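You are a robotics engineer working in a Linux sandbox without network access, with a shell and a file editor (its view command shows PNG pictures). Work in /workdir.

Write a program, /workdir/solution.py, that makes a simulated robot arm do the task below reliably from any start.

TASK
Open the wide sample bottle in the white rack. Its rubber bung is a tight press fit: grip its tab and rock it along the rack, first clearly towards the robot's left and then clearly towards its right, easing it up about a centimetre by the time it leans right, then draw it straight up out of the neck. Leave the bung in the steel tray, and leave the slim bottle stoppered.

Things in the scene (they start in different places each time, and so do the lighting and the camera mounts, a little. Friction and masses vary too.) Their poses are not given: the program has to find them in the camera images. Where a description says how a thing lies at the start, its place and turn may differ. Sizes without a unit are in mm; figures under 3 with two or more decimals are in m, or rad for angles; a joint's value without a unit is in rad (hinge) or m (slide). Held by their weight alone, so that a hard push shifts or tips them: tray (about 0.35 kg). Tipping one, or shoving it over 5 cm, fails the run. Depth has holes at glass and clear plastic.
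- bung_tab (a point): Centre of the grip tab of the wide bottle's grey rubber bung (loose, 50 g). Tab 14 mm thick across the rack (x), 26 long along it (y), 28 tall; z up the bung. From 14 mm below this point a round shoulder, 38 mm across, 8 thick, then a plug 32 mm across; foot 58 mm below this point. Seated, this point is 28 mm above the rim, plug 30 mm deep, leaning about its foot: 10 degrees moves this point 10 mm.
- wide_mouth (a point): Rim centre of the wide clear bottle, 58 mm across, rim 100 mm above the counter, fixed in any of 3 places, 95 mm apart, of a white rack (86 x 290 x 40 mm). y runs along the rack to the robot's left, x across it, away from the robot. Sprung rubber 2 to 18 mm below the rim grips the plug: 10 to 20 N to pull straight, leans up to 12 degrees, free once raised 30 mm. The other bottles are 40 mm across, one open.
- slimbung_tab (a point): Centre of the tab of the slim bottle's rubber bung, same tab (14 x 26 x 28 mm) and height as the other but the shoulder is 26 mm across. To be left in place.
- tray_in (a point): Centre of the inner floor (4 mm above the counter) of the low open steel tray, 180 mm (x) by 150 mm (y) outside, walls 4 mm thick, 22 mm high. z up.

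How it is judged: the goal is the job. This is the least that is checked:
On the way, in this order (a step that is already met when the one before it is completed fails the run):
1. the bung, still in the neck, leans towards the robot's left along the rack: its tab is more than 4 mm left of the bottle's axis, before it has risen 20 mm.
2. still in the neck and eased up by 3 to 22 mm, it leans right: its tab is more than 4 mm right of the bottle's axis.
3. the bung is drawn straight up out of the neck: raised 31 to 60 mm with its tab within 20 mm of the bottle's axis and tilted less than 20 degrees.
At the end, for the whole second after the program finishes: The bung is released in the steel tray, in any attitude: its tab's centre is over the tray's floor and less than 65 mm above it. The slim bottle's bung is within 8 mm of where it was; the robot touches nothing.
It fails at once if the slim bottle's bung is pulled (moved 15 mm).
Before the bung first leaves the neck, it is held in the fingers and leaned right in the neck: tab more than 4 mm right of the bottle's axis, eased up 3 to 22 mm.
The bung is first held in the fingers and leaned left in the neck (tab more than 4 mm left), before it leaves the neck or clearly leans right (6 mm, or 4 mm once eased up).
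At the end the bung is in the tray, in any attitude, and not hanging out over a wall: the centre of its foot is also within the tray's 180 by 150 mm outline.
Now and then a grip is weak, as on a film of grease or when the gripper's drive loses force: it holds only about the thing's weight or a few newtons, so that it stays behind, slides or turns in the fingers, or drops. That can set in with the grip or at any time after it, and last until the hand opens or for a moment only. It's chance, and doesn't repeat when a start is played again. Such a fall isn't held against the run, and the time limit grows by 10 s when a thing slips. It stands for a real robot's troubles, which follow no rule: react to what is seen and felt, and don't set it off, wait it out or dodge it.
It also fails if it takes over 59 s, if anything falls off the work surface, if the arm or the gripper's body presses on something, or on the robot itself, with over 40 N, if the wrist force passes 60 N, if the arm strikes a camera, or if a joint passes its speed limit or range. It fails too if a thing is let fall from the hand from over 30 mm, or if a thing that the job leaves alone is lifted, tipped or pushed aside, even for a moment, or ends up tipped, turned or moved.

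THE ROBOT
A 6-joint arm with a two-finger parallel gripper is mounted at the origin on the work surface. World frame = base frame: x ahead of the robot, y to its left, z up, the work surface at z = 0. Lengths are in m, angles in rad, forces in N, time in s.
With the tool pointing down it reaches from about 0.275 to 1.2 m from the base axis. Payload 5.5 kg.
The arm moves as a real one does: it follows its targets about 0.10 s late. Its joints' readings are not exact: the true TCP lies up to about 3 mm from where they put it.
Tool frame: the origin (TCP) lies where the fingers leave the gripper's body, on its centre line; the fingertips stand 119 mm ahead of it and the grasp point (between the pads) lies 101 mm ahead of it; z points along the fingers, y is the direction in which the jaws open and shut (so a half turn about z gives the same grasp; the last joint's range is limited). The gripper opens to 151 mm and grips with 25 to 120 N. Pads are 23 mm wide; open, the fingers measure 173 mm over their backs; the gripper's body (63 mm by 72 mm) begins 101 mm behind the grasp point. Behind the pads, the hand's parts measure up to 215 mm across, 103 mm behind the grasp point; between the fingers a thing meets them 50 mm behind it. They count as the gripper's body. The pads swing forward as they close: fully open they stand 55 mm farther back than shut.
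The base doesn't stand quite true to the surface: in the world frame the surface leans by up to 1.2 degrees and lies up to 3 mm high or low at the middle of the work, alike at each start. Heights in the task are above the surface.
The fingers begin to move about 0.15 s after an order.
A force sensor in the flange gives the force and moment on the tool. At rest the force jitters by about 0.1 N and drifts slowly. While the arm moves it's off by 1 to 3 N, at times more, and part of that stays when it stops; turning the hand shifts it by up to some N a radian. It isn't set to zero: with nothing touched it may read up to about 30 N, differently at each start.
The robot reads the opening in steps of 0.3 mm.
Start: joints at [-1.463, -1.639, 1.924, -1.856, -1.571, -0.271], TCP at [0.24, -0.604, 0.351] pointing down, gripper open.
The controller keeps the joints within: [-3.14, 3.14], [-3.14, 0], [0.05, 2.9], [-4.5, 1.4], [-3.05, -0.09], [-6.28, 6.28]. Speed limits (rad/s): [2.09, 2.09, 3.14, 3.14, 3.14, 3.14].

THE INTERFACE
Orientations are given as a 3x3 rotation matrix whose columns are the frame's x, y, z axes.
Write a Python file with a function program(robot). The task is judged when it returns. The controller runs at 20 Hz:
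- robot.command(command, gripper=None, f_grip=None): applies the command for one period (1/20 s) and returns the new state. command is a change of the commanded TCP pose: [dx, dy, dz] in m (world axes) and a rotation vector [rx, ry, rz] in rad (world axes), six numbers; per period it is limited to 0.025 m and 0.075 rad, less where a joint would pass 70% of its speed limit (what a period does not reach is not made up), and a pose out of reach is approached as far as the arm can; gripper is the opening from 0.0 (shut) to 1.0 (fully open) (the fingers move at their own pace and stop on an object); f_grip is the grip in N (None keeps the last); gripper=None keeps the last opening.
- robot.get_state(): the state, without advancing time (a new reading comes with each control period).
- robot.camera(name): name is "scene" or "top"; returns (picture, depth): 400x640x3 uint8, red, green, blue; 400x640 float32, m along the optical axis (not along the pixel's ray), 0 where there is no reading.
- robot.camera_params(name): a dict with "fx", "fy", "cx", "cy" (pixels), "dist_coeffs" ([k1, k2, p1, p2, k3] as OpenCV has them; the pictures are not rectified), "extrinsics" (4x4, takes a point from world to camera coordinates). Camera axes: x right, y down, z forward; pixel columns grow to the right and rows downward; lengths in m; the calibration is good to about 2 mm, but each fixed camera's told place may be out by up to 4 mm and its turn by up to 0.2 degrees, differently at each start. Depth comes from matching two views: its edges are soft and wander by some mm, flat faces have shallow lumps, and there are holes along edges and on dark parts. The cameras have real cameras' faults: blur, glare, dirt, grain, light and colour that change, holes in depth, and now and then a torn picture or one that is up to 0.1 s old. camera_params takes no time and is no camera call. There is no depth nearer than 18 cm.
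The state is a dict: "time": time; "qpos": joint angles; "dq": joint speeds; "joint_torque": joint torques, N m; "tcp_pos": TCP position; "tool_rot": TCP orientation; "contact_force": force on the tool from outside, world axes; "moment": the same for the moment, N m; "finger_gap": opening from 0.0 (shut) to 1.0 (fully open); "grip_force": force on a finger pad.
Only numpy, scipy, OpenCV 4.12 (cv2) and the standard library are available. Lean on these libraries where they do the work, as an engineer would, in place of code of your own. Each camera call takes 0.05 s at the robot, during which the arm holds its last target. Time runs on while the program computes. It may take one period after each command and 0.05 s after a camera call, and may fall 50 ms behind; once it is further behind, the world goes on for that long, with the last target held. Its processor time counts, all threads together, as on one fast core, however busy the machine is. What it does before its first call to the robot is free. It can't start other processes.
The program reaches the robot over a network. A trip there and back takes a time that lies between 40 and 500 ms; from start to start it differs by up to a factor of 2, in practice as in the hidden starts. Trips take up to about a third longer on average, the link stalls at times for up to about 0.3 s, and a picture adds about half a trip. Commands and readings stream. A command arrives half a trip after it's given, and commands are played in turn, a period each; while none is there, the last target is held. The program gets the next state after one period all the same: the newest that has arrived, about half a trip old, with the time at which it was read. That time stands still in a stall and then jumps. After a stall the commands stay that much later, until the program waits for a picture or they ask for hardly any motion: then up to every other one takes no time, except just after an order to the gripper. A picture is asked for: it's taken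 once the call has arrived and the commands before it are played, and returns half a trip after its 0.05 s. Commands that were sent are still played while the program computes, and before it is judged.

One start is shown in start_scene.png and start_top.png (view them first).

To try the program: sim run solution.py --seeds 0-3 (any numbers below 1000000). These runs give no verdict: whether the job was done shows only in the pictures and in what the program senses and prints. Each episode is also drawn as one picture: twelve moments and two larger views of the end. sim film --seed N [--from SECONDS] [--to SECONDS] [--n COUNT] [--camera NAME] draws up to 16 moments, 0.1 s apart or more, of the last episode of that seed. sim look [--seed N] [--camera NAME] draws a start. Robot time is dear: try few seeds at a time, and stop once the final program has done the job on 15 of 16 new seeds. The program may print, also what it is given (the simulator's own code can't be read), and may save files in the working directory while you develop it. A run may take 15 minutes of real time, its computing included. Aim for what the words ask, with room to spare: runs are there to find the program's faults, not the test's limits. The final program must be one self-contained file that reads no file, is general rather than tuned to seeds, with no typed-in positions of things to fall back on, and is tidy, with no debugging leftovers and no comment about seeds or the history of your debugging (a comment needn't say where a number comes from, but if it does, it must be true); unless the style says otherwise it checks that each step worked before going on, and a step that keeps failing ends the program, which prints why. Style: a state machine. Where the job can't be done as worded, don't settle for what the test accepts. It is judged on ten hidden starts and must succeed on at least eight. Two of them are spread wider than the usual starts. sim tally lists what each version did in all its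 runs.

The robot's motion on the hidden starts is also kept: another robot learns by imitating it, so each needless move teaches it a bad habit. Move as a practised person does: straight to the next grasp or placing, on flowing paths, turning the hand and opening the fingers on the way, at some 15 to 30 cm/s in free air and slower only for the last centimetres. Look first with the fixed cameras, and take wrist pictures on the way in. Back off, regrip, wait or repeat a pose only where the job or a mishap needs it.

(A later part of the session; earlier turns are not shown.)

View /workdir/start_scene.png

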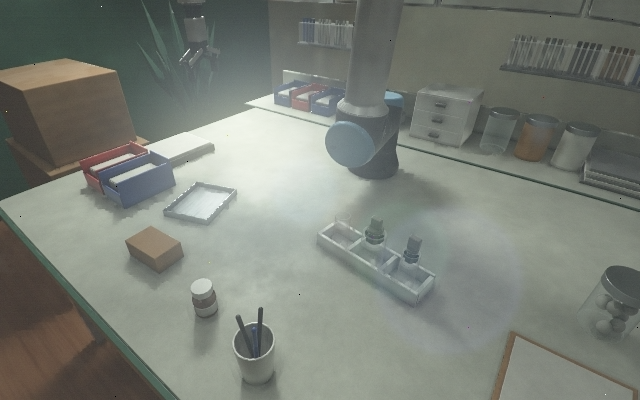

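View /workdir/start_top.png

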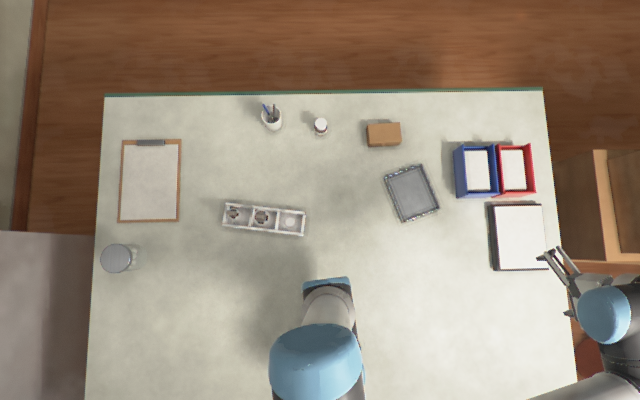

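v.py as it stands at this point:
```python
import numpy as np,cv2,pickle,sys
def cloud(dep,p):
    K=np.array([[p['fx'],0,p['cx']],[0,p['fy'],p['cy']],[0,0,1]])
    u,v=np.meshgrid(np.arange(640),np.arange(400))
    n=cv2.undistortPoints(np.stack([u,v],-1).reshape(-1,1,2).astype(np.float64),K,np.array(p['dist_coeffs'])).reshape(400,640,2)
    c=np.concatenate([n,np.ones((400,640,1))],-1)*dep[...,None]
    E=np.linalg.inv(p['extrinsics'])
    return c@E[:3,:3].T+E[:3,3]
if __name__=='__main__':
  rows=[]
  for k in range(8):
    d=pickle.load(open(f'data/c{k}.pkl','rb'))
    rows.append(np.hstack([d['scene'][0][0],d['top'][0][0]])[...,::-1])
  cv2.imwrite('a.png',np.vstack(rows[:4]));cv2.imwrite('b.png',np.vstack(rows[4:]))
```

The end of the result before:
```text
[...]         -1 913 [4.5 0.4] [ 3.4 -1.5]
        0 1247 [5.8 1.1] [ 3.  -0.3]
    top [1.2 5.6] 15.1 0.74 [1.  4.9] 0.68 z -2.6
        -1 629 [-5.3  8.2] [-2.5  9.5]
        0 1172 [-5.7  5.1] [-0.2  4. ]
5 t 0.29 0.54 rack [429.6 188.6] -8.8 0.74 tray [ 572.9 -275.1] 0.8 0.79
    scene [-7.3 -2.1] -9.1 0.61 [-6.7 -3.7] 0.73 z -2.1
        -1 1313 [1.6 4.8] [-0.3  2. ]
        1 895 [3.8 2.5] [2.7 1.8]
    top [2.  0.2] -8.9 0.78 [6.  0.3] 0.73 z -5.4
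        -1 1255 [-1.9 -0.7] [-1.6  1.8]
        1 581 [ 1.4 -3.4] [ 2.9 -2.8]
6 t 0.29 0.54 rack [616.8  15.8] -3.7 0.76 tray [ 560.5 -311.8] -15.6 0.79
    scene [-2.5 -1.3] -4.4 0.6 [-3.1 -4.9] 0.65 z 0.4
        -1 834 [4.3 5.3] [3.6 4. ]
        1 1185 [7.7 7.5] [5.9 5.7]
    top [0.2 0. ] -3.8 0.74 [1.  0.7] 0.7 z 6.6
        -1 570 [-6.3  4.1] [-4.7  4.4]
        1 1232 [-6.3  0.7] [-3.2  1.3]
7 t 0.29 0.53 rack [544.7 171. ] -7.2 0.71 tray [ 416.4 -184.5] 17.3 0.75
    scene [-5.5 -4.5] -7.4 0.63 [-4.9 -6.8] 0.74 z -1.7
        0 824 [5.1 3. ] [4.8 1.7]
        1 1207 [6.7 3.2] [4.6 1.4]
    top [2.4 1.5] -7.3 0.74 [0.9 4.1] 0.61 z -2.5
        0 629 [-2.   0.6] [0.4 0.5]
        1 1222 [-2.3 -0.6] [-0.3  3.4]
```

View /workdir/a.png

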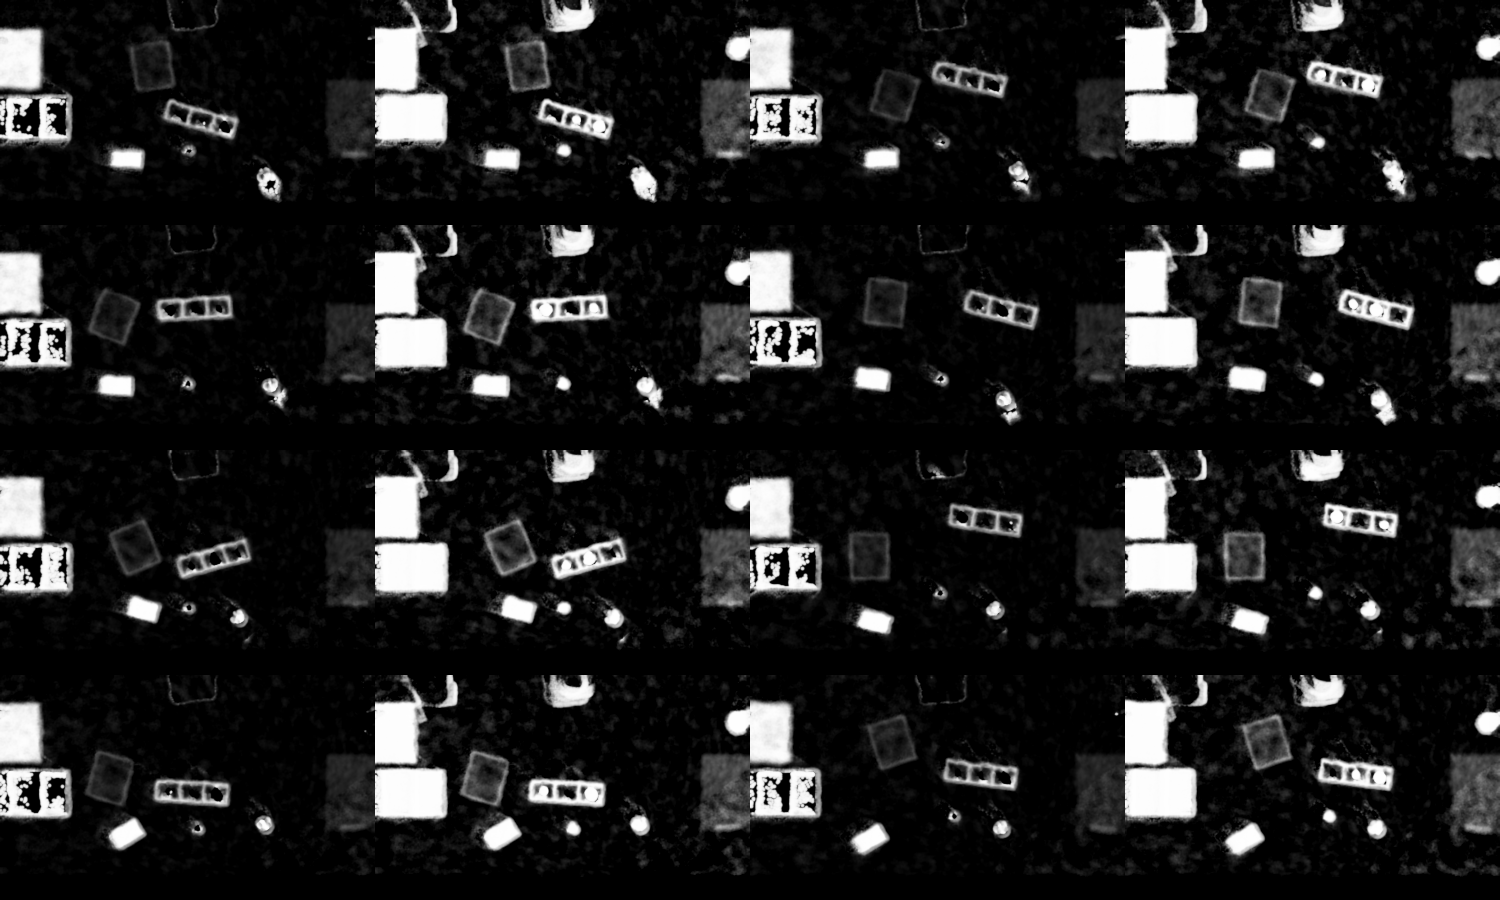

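```bash
cd /workdir; mkdir -p logs; cat > mot.py <<'E'
PERIOD = 0.05
GRASP_REACH = 0.101
FULL_GAP = 0.151
UP = np.array([0.0, 0.0, 1.0])

def ease(s):
    s = np.clip(s, 0.0, 1.0)
    return s * s * (3 - 2 * s)

def turn(rotvec):
    return Rotation.from_rotvec(rotvec).as_matrix()

def rotvec_between(start, end):
    return Rotation.from_matrix(end @ start.T).as_rotvec()

def plan_path(corners, speed, slow_start=0.0, slow_end=0.0, creep=0.06, accel=0.7):
    corners = np.array(corners)
    lengths = np.linalg.norm(np.diff(corners, axis=0), axis=1)
    pts = [corners[:1]]
    s = np.linspace(0, 1, 30)[:, None]
    for k in range(1, len(corners) - 1):
        a = corners[k] + (corners[k - 1] - corners[k]) * min(0.5, 0.10 / lengths[k - 1])
        b = corners[k] + (corners[k + 1] - corners[k]) * min(0.5, 0.10 / lengths[k])
        pts.append((1 - s) ** 2 * a + 2 * s * (1 - s) * corners[k] + s ** 2 * b)
    pts = np.vstack(pts + [corners[-1:]])
    arc = np.r_[0, np.cumsum(np.linalg.norm(np.diff(pts, axis=0), axis=1))]
    along, ds = np.linspace(0, arc[-1], 400, retstep=True)
    v = np.minimum(speed, np.sqrt(2*accel*np.minimum(along,arc[-1]-along)))
    v = np.minimum(v, np.sqrt(creep**2+2*accel*np.maximum(arc[-1]-along-slow_end,0)))
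    t = np.r_[0, np.cumsum(2*ds/(v[1:]+v[:-1]))]
    n = int(np.ceil(t[-1]/PERIOD))
    a = np.interp(np.linspace(0,t[-1],n+1)[1:], t, along)
    return np.stack([np.interp(a,arc,pts[:,k]) for k in range(3)],1)

class Arm:
    def __init__(self, robot):
        self.robot = robot
        self.state = robot.get_state()
        self.rot = np.array(self.state["tool_rot"])
        self.pos = self.state["tcp_pos"] + self.rot[:, 2] * GRASP_REACH
        self.log=[];self.tag=''
    def step(self, pos, rot, gap=None, grip=None):
        shift = (pos - rot[:, 2] * GRASP_REACH) - (self.pos - self.rot[:, 2] * GRASP_REACH)
        self.state = self.robot.command(np.r_[shift, rotvec_between(self.rot, rot)], None if gap is None else gap/FULL_GAP, grip)
        self.pos, self.rot = pos, rot
        self.log.append((self.tag,pos,rot,self.state))
    def hold(self,n,**k):
        self.step(self.pos,self.rot,**k)
        for i in range(n-1): self.step(self.pos,self.rot)
    def move(self,corners,rot=None,speed=.3,gap=None,**k):
        path=plan_path([self.pos]+corners,speed,**k);r0=self.rot;w=rotvec_between(r0,r0 if rot is None else rot)
        for i,p in enumerate(path): self.step(p,turn(w*ease((i+1)/len(path)/.75))@r0,gap if i==0 else None)
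E
cat > e1body.py <<'E'
import pickle,os
def program(robot):
    cams=[Camera(robot,n) for n in('scene','top')]
    V=[c.look(2) for c in cams]
    P=np.vstack([v[0] for v in V]);p=V[1][0]
    rk=find_outline(height_map(p[p[:,2]<.06],.04),rack_shape,RACK_SIZE);tr=find_outline(height_map(P,.02),tray_shape,TRAY_SIZE)
    A=axes(rk[1]);best=(0,)
    for s in(-1,0,1):
        c=rk[0]+A[:,1]*s*.095;ar=0;cs=[]
        for p,a in V:
            m=(np.hypot(*(p[:,:2]-c).T)<.035)&(p[:,2]>.1)&(p[:,2]<.155);ar+=a[m].sum();cs.append(p[m&(p[:,2]>.125),:2])
        if ar>best[0]: best=(ar,cs)
    xy=np.mean([c.mean(0) for c in best[1]],0);pl=(cams[0].plane+cams[1].plane)/2
    z=np.r_[-pl[:2],1];z/=np.linalg.norm(z);x=np.r_[A[:,0],0];x-=z*(x@z);x/=np.linalg.norm(x);y=np.cross(z,x)
    tab=np.r_[xy,pl@np.r_[xy,1]+.128];F=np.c_[x,y,z]
    R=np.c_[-y,-x,-z];print(np.linalg.det(R),tab)
    arm=Arm(robot);g=tab+z*.011
    arm.tag='go';arm.move([g+z*.1,g],R,gap=.045,slow_end=.015)
    arm.tag='wait';arm.hold(10);pics=[robot.camera('scene')]
    arm.tag='close';arm.hold(25,gap=0,grip=60)
    foot=tab-z*.058
    def pose(a,h):
        T=turn(-x*np.radians(a));return foot+z*h+T@(g-foot),T@R
    def rock(a0,a1,h0,h1,n):
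        for i in range(n): s=ease((i+1)/n);arm.step(*pose(a0+(a1-a0)*s,h0+(h1-h0)*s))
    pics.append(robot.camera('scene'))
    arm.tag='left';rock(0,8,0,0,16);arm.hold(10);pics.append(robot.camera('scene'))
    arm.tag='right';rock(8,-8,0,.01,28);arm.hold(10);pics.append(robot.camera('scene'))
    arm.tag='mid';rock(-8,0,.01,.012,16);arm.hold(6)
    arm.tag='pull';rock(0,0,.012,.06,24);arm.hold(10);pics.append(robot.camera('scene'))
    t=np.r_[tr[0],pl@np.r_[tr[0],1]+.004+.069+.008]
    arm.tag='carry';arm.move([g+z*.13,np.r_[t[:2],g[2]+.13],t],slow_end=.015);arm.hold(8)
    arm.tag='open';arm.hold(16,gap=.05)
    arm.tag='up';arm.move([t+z*.08]);arm.hold(8);pics.append(robot.camera('scene'))
    pickle.dump(dict(log=arm.log,F=F,tab=tab,g=g,pics=pics,par=robot.camera_params('scene')),open('/workdir/logs/e%d.pkl'%len(os.listdir('/workdir/logs')),'wb'))
E
cat per.py mot.py e1body.py > e1.py; sim run e1.py --seeds 0
cat > show.py <<'E'
import pickle,sys,numpy as np
from scipy.spatial.transform import Rotation
np.set_printoptions(precision=1,suppress=True,linewidth=200,formatter={'float':lambda v:'%6.1f'%v})
d=pickle.load(open(sys.argv[1],'rb'));F=d['F'];g=d['g'];L=d['log']
i0=[i for i,l in enumerate(L) if l[0]=='close'][0]
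def w(s): return s['contact_force'],s['moment']
f0,m0=w(L[i0][3])
for i,(tag,p,R,s) in enumerate(L):
    if i%int(sys.argv[2]) or (tag in('go','carry') and i%8): continue
    q=s['tcp_pos']+s['tool_rot'][:,2]*.101;f,m=w(s)
    print('%-6s%5.2f'%(tag,s['time']),(p-g)@F*1e3,(q-g)@F*1e3,'%5.1f'%np.degrees(np.arcsin(-s['tool_rot'][:,2]@F[:,1])),'F',(f-f0)@F,'M',(m-m0)@F*100,'%5.1f %5.1f'%(s['finger_gap']*151,s['grip_force']))
E
python3 show.py logs/e0.pkl 2; ls pics
```

```text
seed 0: ran (19.32 s, 0.17 s of it while the program computed)
  peaks (forces smoothed over 0.04 s; joint_speed as a share of its limit): {'wrist_N': 17.4, 'joint_speed': 0.32}
  printed:
    1.0000000000000004 [0.65402048 0.14572338 0.12861842]
seed 0 drawn, picture: /workdir/pics/film_9_0.png
1 run
go     0.82 [-167.5 -838.0  111.4] [-167.8 -839.4  111.4]   0.0 F [  -6.6    1.7   -0.2] M [  -2.1   19.3   -2.3] 150.9   0.0
go     1.22 [-154.0 -770.2  110.5] [-162.0 -810.0  110.9]  -0.0 F [  -5.9    1.0   -1.1] M [ -23.6   21.4   -3.1] 120.2   0.0
go     1.61 [-130.5 -652.7  108.9] [-140.2 -702.4  109.6]  -0.0 F [  -6.0    2.8    0.0] M [  -4.7   16.0   -1.2]  51.3   0.0
go     2.01 [-107.0 -535.1  107.3] [-116.7 -584.9  108.0]  -0.0 F [  -4.0    1.2   -0.2] M [  -1.8   13.3   -3.6]  45.0   0.0
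go     2.42 [ -83.5 -417.6  105.7] [ -92.7 -464.9  106.4]  -0.0 F [  -2.6    1.6   -0.4] M [  -1.7    8.6   -2.0]  45.0   0.0
go     2.82 [ -60.0 -300.0  104.1] [ -69.2 -347.4  104.8]  -0.0 F [  -1.1    1.2   -0.2] M [  -0.5    4.8   -1.0]  45.0   0.0
go     3.22 [ -36.5 -182.5  102.5] [ -45.7 -229.9  103.2]  -0.0 F [  -0.2   -0.8    0.5] M [  -2.4   -0.5   -0.5]  45.0   0.0
go     3.62 [ -13.0  -65.0   99.1] [ -22.2 -112.4  101.6]  -0.0 F [   0.0   -0.8   -1.6] M [  -2.3   -0.6   -2.3]  45.0   0.0
go     4.02 [  -0.0    0.0   33.2] [  -0.7   -6.5   68.7]  -0.0 F [   0.1    4.1    1.5] M [  50.6  -12.9   -0.7]  45.0   0.0
go     4.41 [  -0.0   -0.0    1.4] [  -0.2   -0.0   10.4]   0.0 F [  -0.3    0.8   -0.3] M [   2.2    1.3   -1.9]  45.0   0.0
wait   4.51 [   0.0    0.0    0.0] [  -0.1   -0.0    4.6]   0.0 F [   0.7    0.2   -0.3] M [   0.6   -1.5    0.1]  45.0   0.0
wait   4.62 [   0.0    0.0    0.0] [  -0.2   -0.0    0.6]   0.0 F [  -0.0    0.1   -0.7] M [  -1.4    2.4   -1.0]  45.0   0.0
wait   4.71 [   0.0    0.0    0.0] [  -0.1   -0.0   -0.1]   0.0 F [   0.1    0.3    0.1] M [   2.1   -0.3   -0.5]  45.0   0.0
wait   4.82 [   0.0    0.0    0.0] [  -0.0    0.0   -0.0]  -0.0 F [   0.1    0.4   -0.1] M [   1.2    1.0   -0.9]  45.0   0.0
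wait   4.92 [   0.0    0.0    0.0] [   0.0    0.0   -0.0]  -0.0 F [   0.2    0.6    0.1] M [   2.7   -0.1    0.1]  45.0   0.0
close  5.17 [   0.0    0.0    0.0] [   0.0    0.0   -0.0]  -0.0 F [   0.0    0.0    0.0] M [   0.0    0.0    0.0]  45.0   0.0
close  5.26 [   0.0    0.0    0.0] [   0.0    0.0   -0.0]  -0.0 F [   0.1    0.3    0.0] M [   1.3    1.4    0.9]  45.0   0.0
close  5.36 [   0.0    0.0    0.0] [  -0.0    0.0   -0.0]  -0.0 F [  -0.0    0.4    0.2] M [   1.1   -2.2   -2.7]  41.2   0.0
close  5.46 [   0.0    0.0    0.0] [   0.0    0.0   -0.0]  -0.0 F [   0.0    0.1   -0.1] M [  -0.9   -0.9   -0.4]  25.2   0.0
close  5.57 [   0.0    0.0    0.0] [  -0.0    0.2    0.4]  -0.0 F [  -9.0   -1.0   12.3] M [ -62.1  398.9   -4.1]  10.0  61.0
close  5.66 [   0.0    0.0    0.0] [   0.0    0.2    0.5]  -0.0 F [  -6.9   -0.3   12.2] M [ -36.3  307.2   -4.0]  10.0  61.5
close  5.77 [   0.0    0.0    0.0] [   0.0    0.2    0.5]  -0.0 F [  -7.1   -0.4   12.0] M [ -36.2  306.6   -4.2]  10.0  61.5
close  5.87 [   0.0    0.0    0.0] [   0.0    0.2    0.5]  -0.0 F [  -7.1   -0.4   12.3] M [ -34.4  307.2   -3.3]  10.0  61.5
close  5.96 [   0.0    0.0    0.0] [  -0.0    0.2    0.5]  -0.0 F [  -7.3   -0.3   11.9] M [ -35.4  304.9   -4.0]  10.0  61.5
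close  6.06 [   0.0    0.0    0.0] [   0.0    0.2    0.5]  -0.0 F [  -7.1   -0.4   12.2] M [ -34.2  305.4   -2.0]  10.0  61.5
close  6.16 [   0.0    0.0    0.0] [   0.0    0.2    0.5]  -0.0 F [  -7.1   -0.3   12.2] M [ -35.0  305.0   -3.1]  10.0  61.5
close  6.25 [   0.0    0.0    0.0] [   0.0    0.2    0.5]  -0.0 F [  -7.2   -0.3   12.2] M [ -34.0  304.9   -3.9]  10.0  61.5
close  6.35 [   0.0    0.0    0.0] [   0.0    0.2    0.5]  -0.0 F [  -7.1   -0.3   12.3] M [ -33.9  303.5   -2.9]  10.0  61.5
left   6.62 [  -0.0    0.4   -0.0] [   0.0    0.2    0.5]  -0.0 F [  -7.2   -0.2   12.2] M [ -32.8  306.0   -4.5]  10.0  61.5
left   6.71 [  -0.0    1.5   -0.0] [  -0.0    0.3    0.5]   0.1 F [  -7.2   -0.6   12.1] M [ -39.0  311.7   -2.8]  10.0  61.5
left   6.82 [  -0.0    3.0   -0.1] [  -0.0    1.0    0.5]   0.8 F [  -7.1   -2.0   11.5] M [ -71.5  305.7   -7.9]  10.0  61.4
left   6.91 [  -0.0    4.8   -0.2] [   0.0    2.0    0.5]   1.7 F [  -6.8   -2.4   12.0] M [-103.8  277.8  -10.8]  10.0  61.4
left   7.01 [   0.0    6.6   -0.3] [   0.1    3.5    0.4]   3.0 F [  -6.0   -3.6   11.6] M [-124.4  270.6  -17.2]  10.0  61.4
left   7.11 [   0.0    8.1   -0.5] [   0.1    5.3    0.3]   4.5 F [  -6.4   -3.4   12.5] M [-155.1  269.3  -21.1]  10.0  61.5
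left   7.22 [  -0.0    9.2   -0.6] [   0.2    7.1    0.3]   6.0 F [  -6.2   -3.7   12.7] M [-184.0  274.8  -31.7]  10.0  61.6
left   7.32 [   0.0    9.6   -0.7] [   0.2    8.4    0.2]   7.1 F [  -5.5   -4.8   13.3] M [-212.8  273.6  -34.4]  10.0  61.7
left   7.41 [   0.0    9.6   -0.7] [   0.3    9.2    0.1]   7.8 F [  -5.9   -5.1   13.7] M [-227.3  268.9  -35.0]  10.0  61.7
left   7.52 [   0.0    9.6   -0.7] [   0.3    9.5    0.1]   8.0 F [  -5.2   -5.2   13.4] M [-230.2  262.8  -36.4]  10.0  61.7
left   7.61 [   0.0    9.6   -0.7] [   0.3    9.5    0.1]   8.0 F [  -5.0   -4.9   13.0] M [-213.0  255.1  -35.5]  10.0  61.7
left   7.71 [   0.0    9.6   -0.7] [   0.3    9.5    0.1]   8.0 F [  -5.1   -4.8   13.0] M [-206.0  254.0  -35.1]  10.0  61.7
left   7.82 [   0.0    9.6   -0.7] [   0.3    9.5    0.1]   8.0 F [  -5.0   -4.5   12.9] M [-204.7  253.5  -34.4]  10.0  61.7
right  8.06 [  -0.0    9.3   -0.5] [   0.3    9.5    0.1]   8.0 F [  -4.9   -4.6   12.7] M [-204.2  255.4  -33.4]  10.0  61.7
right  8.17 [   0.0    8.5    0.0] [   0.3    9.3    0.1]   7.9 F [  -4.5   -4.2   11.1] M [-187.5  222.7  -27.6]  10.0  61.5
right  8.27 [   0.0    7.3    0.8] [   0.2    8.9    0.3]   7.5 F [  -2.6   -3.2    5.8] M [-115.4  137.0  -18.1]  10.0  60.9
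right  8.37 [   0.0    5.8    1.7] [   0.1    8.0    0.5]   6.7 F [  -0.0   -1.5   -0.9] M [  -8.7   26.5    1.5]  10.0  60.7
right  8.47 [   0.0    4.0    2.8] [  -0.3    6.7    0.9]   5.6 F [   0.1    0.4   -5.7] M [  58.5    7.1    5.6]  10.0  60.9
right  8.56 [   0.0    2.1    3.9] [  -0.5    5.2    1.5]   4.4 F [   0.2    1.0   -7.7] M [  63.4    6.9    3.3]  10.0  60.9
right  8.66 [   0.0    0.0    5.0] [  -0.7    3.3    2.4]   2.8 F [   0.2    0.4   -9.6] M [  63.1    9.5    2.8]  10.0  61.0
right  8.75 [   0.0   -2.1    6.0] [  -0.8    1.5    3.3]   1.3 F [   0.4    2.3   -9.5] M [  67.2   15.9    1.3]  10.0  61.0
right  8.86 [   0.0   -4.0    7.0] [  -0.8   -0.7    4.4]  -0.5 F [  -0.3    2.5   -9.7] M [  72.5   17.7    0.4]  10.0  61.0
right  8.97 [   0.0   -5.8    7.8] [  -0.8   -2.8    5.5]  -2.3 F [  -0.5    2.0   -8.2] M [  69.7   23.7   -1.2]  10.0  61.0
right  9.07 [  -0.0   -7.3    8.4] [  -0.8   -4.7    6.4]  -3.9 F [  -0.6    2.6   -8.4] M [  69.7   20.9   -1.5]  10.0  61.0
right  9.16 [  -0.0   -8.5    8.9] [  -0.8   -6.2    7.1]  -5.2 F [   0.0    4.3   -8.0] M [  73.0   20.5   -0.7]  10.0  61.0
right  9.27 [  -0.0   -9.3    9.2] [  -0.8   -7.7    7.8]  -6.5 F [   0.0    4.4   -7.0] M [  73.8   20.7   -0.1]  10.0  61.1
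right  9.35 [  -0.0   -9.6    9.3] [  -0.8   -8.6    8.1]  -7.3 F [   0.4    4.7   -7.4] M [  77.2   20.8   -1.4]  10.0  61.1
right  9.45 [  -0.0   -9.6    9.3] [  -0.8   -9.3    8.4]  -7.8 F [  -0.3    4.6   -7.2] M [  80.0   20.7   -2.2]  10.0  61.1
right  9.57 [  -0.0   -9.6    9.3] [  -0.8   -9.5    8.5]  -8.0 F [  -0.0    4.6   -7.4] M [  71.0   21.5   -2.6]  10.0  61.1
right  9.67 [  -0.0   -9.6    9.3] [  -0.8   -9.4    8.5]  -8.0 F [  -0.3    4.2   -7.7] M [  62.3   19.5   -1.7]  10.0  61.1
right  9.76 [  -0.0   -9.6    9.3] [  -0.8   -9.4    8.5]  -8.0 F [  -0.0    4.1   -7.6] M [  58.2   17.7   -2.5]  10.0  61.1
right  9.86 [  -0.0   -9.6    9.3] [  -0.8   -9.4    8.5]  -8.0 F [  -0.3    4.2   -7.7] M [  57.2   19.3   -1.7]  10.0  61.1
mid   10.13 [   0.0   -9.2    9.5] [  -0.8   -9.4    8.5]  -8.0 F [   0.2    4.1   -7.6] M [  55.7   19.5   -2.8]  10.0  61.1
mid   10.23 [  -0.0   -8.1    9.8] [  -0.8   -9.3    8.5]  -7.9 F [  -0.2    3.9   -7.8] M [  57.5   19.9   -2.7]  10.0  61.1
mid   10.34 [  -0.0   -6.6   10.3] [  -0.8   -8.7    8.7]  -7.3 F [  -0.4    3.2   -7.6] M [  45.3   33.6   -0.7]  10.0  61.1
mid   10.43 [  -0.0   -4.8   10.8] [  -0.8   -7.7    9.1]  -6.3 F [  -0.3    2.7   -7.7] M [  19.0   41.5   -1.3]  10.0  61.1
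mid   10.54 [  -0.0   -3.0   11.3] [  -0.9   -6.0    9.6]  -4.9 F [  -0.4    1.3   -7.4] M [  -6.6   45.1    0.5]  10.0  61.1
mid   10.63 [   0.0   -1.5   11.7] [  -0.9   -4.4   10.0]  -3.5 F [   0.0    0.1   -7.6] M [ -20.6   45.9    0.9]  10.0  61.1
mid   10.73 [  -0.0   -0.4   11.9] [  -0.9   -2.7   10.5]  -2.1 F [  -0.8   -0.2   -8.0] M [ -27.5   49.5   -0.9]  10.0  61.1
mid   10.83 [   0.0    0.0   12.0] [  -0.9   -1.3   10.8]  -1.0 F [  -1.1   -0.5   -8.0] M [ -31.1   52.9   -0.4]  10.0  61.1
mid   10.94 [   0.0    0.0   12.0] [  -0.9   -0.4   11.0]  -0.2 F [  -0.9   -0.7   -8.7] M [ -41.6   57.1   -1.7]  10.0  61.1
mid   11.04 [   0.0    0.0   12.0] [  -0.8   -0.2   11.0]   0.0 F [  -0.7   -0.6   -8.8] M [ -32.7   42.5    0.8]  10.0  61.1
mid   11.14 [   0.0    0.0   12.0] [  -0.8   -0.2   11.1]   0.0 F [  -0.8   -0.7   -8.9] M [ -18.9   43.2   -1.7]  10.0  61.1
pull  11.24 [   0.0    0.0   12.9] [  -0.8   -0.2   11.0]   0.0 F [  -0.6   -0.3   -9.3] M [ -15.0   40.6   -0.0]  10.0  61.1
pull  11.34 [   0.0    0.0   15.6] [  -0.9   -0.2   11.4]   0.0 F [  -0.4    0.4  -10.4] M [   8.8   18.1    1.0]  10.0  61.1
pull  11.44 [  -0.0   -0.0   19.5] [  -0.9   -0.2   12.9]   0.0 F [  -0.2    0.4  -10.4] M [  26.2   26.5   -2.8]  10.0  61.1
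pull  11.53 [   0.0    0.0   24.4] [  -0.9   -0.1   15.8]   0.0 F [  -0.4    0.7   -9.1] M [  26.7   28.7    3.3]  10.0  61.1
pull  11.64 [  -0.0   -0.0   30.1] [  -0.8   -0.1   20.5]   0.0 F [  -0.7    0.4   -6.7] M [  21.9   35.8   -0.7]  10.0  61.3
pull  11.73 [   0.0    0.0   36.0] [  -0.2   -0.0   25.9]   0.0 F [   1.6    0.1   -1.0] M [   3.3   -5.9    0.4]  10.0  62.4
pull  11.83 [   0.0    0.0   41.9] [  -0.0    0.0   31.8]   0.0 F [   0.3    0.1   -1.7] M [   1.2    1.7   -0.6]  10.0  62.4
pull  11.93 [  -0.0    0.0   47.6] [  -0.0    0.0   37.7]   0.0 F [   1.6    0.5   -1.2] M [   2.3   -2.0   -1.2]  10.0  62.4
pull  12.03 [   0.0    0.0   52.5] [  -0.0    0.0   43.6]  -0.0 F [   0.6   -0.2   -1.9] M [  -0.2   -3.2   -1.4]  10.0  62.4
pull  12.14 [  -0.0    0.0   56.4] [  -0.0    0.0   49.4]  -0.0 F [   0.8    0.4   -1.5] M [   1.0    1.0   -1.4]  10.0  62.4
pull  12.23 [  -0.0   -0.0   59.1] [   0.0    0.0   53.7]  -0.0 F [   0.3    0.7   -0.8] M [  -0.2   -1.0    1.3]  10.0  62.4
pull  12.33 [  -0.0   -0.0   60.0] [   0.0    0.0   57.2]  -0.0 F [   0.2    1.1   -0.4] M [   1.7    1.2   -1.0]  10.0  62.4
pull  12.44 [  -0.0   -0.0   60.0] [   0.1    0.0   59.4]  -0.0 F [  -0.1    0.9   -0.9] M [   2.9    1.5    0.7]  10.0  62.4
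pull  12.54 [  -0.0   -0.0   60.0] [   0.0    0.0   60.0]  -0.0 F [   0.6    0.6   -1.3] M [   3.5   -0.9   -0.5]  10.0  62.4
pull  12.63 [  -0.0   -0.0   60.0] [  -0.0    0.0   60.0]  -0.0 F [   0.4    0.8   -1.0] M [   1.8   -0.5    1.0]  10.0  62.4
pull  12.73 [  -0.0   -0.0   60.0] [  -0.0    0.0   59.9]  -0.0 F [   0.4    0.7   -1.3] M [   1.9   -2.9    1.4]  10.0  62.4
pull  12.84 [  -0.0   -0.0   60.0] [  -0.0    0.0   59.9]  -0.0 F [   0.7    0.7   -1.1] M [   4.0   -0.6    0.4]  10.0  62.4
carry 13.18 [   0.0    0.0   73.6] [  -0.2   -0.0   60.9]   0.0 F [   0.4    0.8   -1.9] M [   0.1   -0.9   -1.1]  10.0  62.4
carry 13.58 [ -24.1  -58.9  128.7] [  -6.1  -15.7  115.8]  -0.0 F [   1.8    2.7    0.8] M [  38.1  -20.0    0.8]  10.0  62.4
carry 13.99 [ -68.9 -168.4  130.5] [ -50.7 -124.5  130.5]  -0.0 F [  -0.4    0.9    0.8] M [   2.7   -1.9    1.1]  10.0  62.4
carry 14.39 [-113.7 -278.0  129.0] [ -95.5 -234.1  130.8]  -0.0 F [   1.1    0.3   -0.8] M [  -0.0   -1.3   -0.9]  10.0  62.4
carry 14.78 [-142.1 -346.0   50.0] [-134.9 -330.8   96.4]   0.0 F [   0.1   -0.7    2.0] M [ -26.0    6.3   -0.4]  10.0  62.4
carry 15.18 [-142.9 -346.6  -38.9] [-142.8 -346.5  -12.4]  -0.0 F [   0.3    1.5   -1.4] M [   3.7   -1.7   -0.8]  10.0  62.4
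carry 15.59 [-143.0 -346.6  -58.0] [-143.0 -346.5  -54.0]  -0.0 F [   1.0    0.1   -0.7] M [   0.8   -3.9   -1.6]  10.0  62.4
open  15.99 [-143.0 -346.6  -58.0] [-143.0 -346.5  -58.1]  -0.0 F [   0.5    1.0   -0.3] M [   1.0   -4.0    0.7]  10.0  62.4
open  16.09 [-143.0 -346.6  -58.0] [-143.0 -346.5  -58.0]  -0.0 F [   0.6    1.0   -0.3] M [   3.0   -2.5   -0.9]  10.0  62.4
open  16.19 [-143.0 -346.6  -58.0] [-143.0 -346.5  -58.1]  -0.0 F [   0.7    1.2   -0.4] M [   1.1    2.8    3.2]  13.8   8.2
open  16.29 [-143.0 -346.6  -58.0] [-143.0 -346.6  -58.0]  -0.0 F [   0.5    1.0    0.2] M [   3.3   -3.6    0.4]  29.6   0.0
open  16.38 [-143.0 -346.6  -58.0] [-143.0 -346.6  -58.0]  -0.0 F [   0.4    1.0    0.4] M [   1.7   -0.6   -0.0]  44.2   0.0
open  16.48 [-143.0 -346.6  -58.0] [-143.0 -346.6  -58.0]  -0.0 F [   0.7    0.9    0.1] M [   2.2   -2.1    1.7]  49.9   0.0
open  16.59 [-143.0 -346.6  -58.0] [-143.0 -346.6  -58.0]  -0.0 F [   0.5    0.9    0.1] M [   3.0   -3.6    0.6]  49.9   0.0
open  16.69 [-143.0 -346.6  -58.0] [-143.0 -346.6  -58.0]  -0.0 F [   0.4    1.2    0.1] M [   2.5   -1.1    0.1]  49.9   0.0
up    16.79 [-143.0 -346.6  -57.2] [-143.0 -346.6  -58.0]  -0.0 F [   0.5    0.8   -0.2] M [   3.3   -5.0    0.4]  49.9   0.0
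up    16.88 [-143.0 -346.6  -50.7] [-143.0 -346.6  -57.9]  -0.0 F [   0.9    1.0   -0.1] M [   2.6   -4.2    2.6]  49.9   0.0
up    16.99 [-143.0 -346.6  -37.6] [-143.2 -346.5  -55.3]  -0.0 F [   0.9    0.2   -1.4] M [   0.7   -3.0    1.2]  49.9   0.0
up    17.08 [-143.0 -346.6  -18.0] [-143.3 -346.4  -47.8]  -0.0 F [   0.6    0.2   -0.8] M [   0.6   -0.7    0.3]  49.9   0.0
up    17.19 [-143.0 -346.6    1.6] [-143.3 -346.4  -31.8]  -0.0 F [   0.8    0.4   -2.2] M [   4.4   -1.2   -0.5]  49.9   0.0
up    17.29 [-143.0 -346.6   14.7] [-143.0 -346.6  -11.9]  -0.0 F [   0.0    0.3   -0.4] M [   1.2   -4.3   -0.2]  49.9   0.0
up    17.39 [-143.0 -346.6   21.2] [-142.6 -346.7    5.6]   0.0 F [   0.9    0.2    0.1] M [  -1.4   -3.6    1.2]  49.9   0.0
up    17.49 [-143.0 -346.6   22.0] [-142.6 -346.7   16.8]   0.0 F [   0.7    0.2   -0.5] M [  -1.6   -1.7   -1.3]  49.9   0.0
up    17.59 [-143.0 -346.6   22.0] [-142.7 -346.7   21.5]   0.0 F [   0.0    0.7   -0.9] M [   0.4   -0.9   -1.8]  49.9   0.0
up    17.69 [-143.0 -346.6   22.0] [-142.8 -346.6   22.1]   0.0 F [  -0.0    0.3   -1.6] M [   1.4    2.1    1.0]  49.9   0.0
up    17.78 [-143.0 -346.6   22.0] [-143.0 -346.6   22.0]   0.0 F [  -0.1    0.4   -1.4] M [   1.5    1.6    1.5]  49.9   0.0
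film_9_0.png
```

View /workdir/pics/film_9_0.png

```bash
cd /workdir; cat > pv.py <<'E'
import pickle,sys,numpy as np,cv2
d=pickle.load(open(sys.argv[1],'rb'));p=d['par'];c=p['extrinsics']@np.r_[d['tab'],1];u=int(p['cx']+p['fx']*c[0]/c[2]);v=int(p['cy']+p['fy']*c[1]/c[2])
from v import cloud
A=[];B=[]
for im,dep in d['pics']:
    sl=np.s_[v-45:v+35,u-30:u+30];a=im[sl].astype(float);a=(a/a.max())**.7*255
    A.append(cv2.resize(a.astype(np.uint8)[...,::-1],None,fx=5,fy=5,interpolation=cv2.INTER_CUBIC))
    h=cloud(dep,p)[...,2];b=cv2.applyColorMap(np.clip((h-.08)/.1*255,0,255).astype(np.uint8),cv2.COLORMAP_TURBO);b[dep==0]=0
    B.append(cv2.resize(b[sl],None,fx=5,fy=5,interpolation=0))
cv2.imwrite('a.png',np.vstack([np.hstack(A),np.hstack(B)]))
E
python3 pv.py logs/e0.pkl
```

View /workdir/a.png

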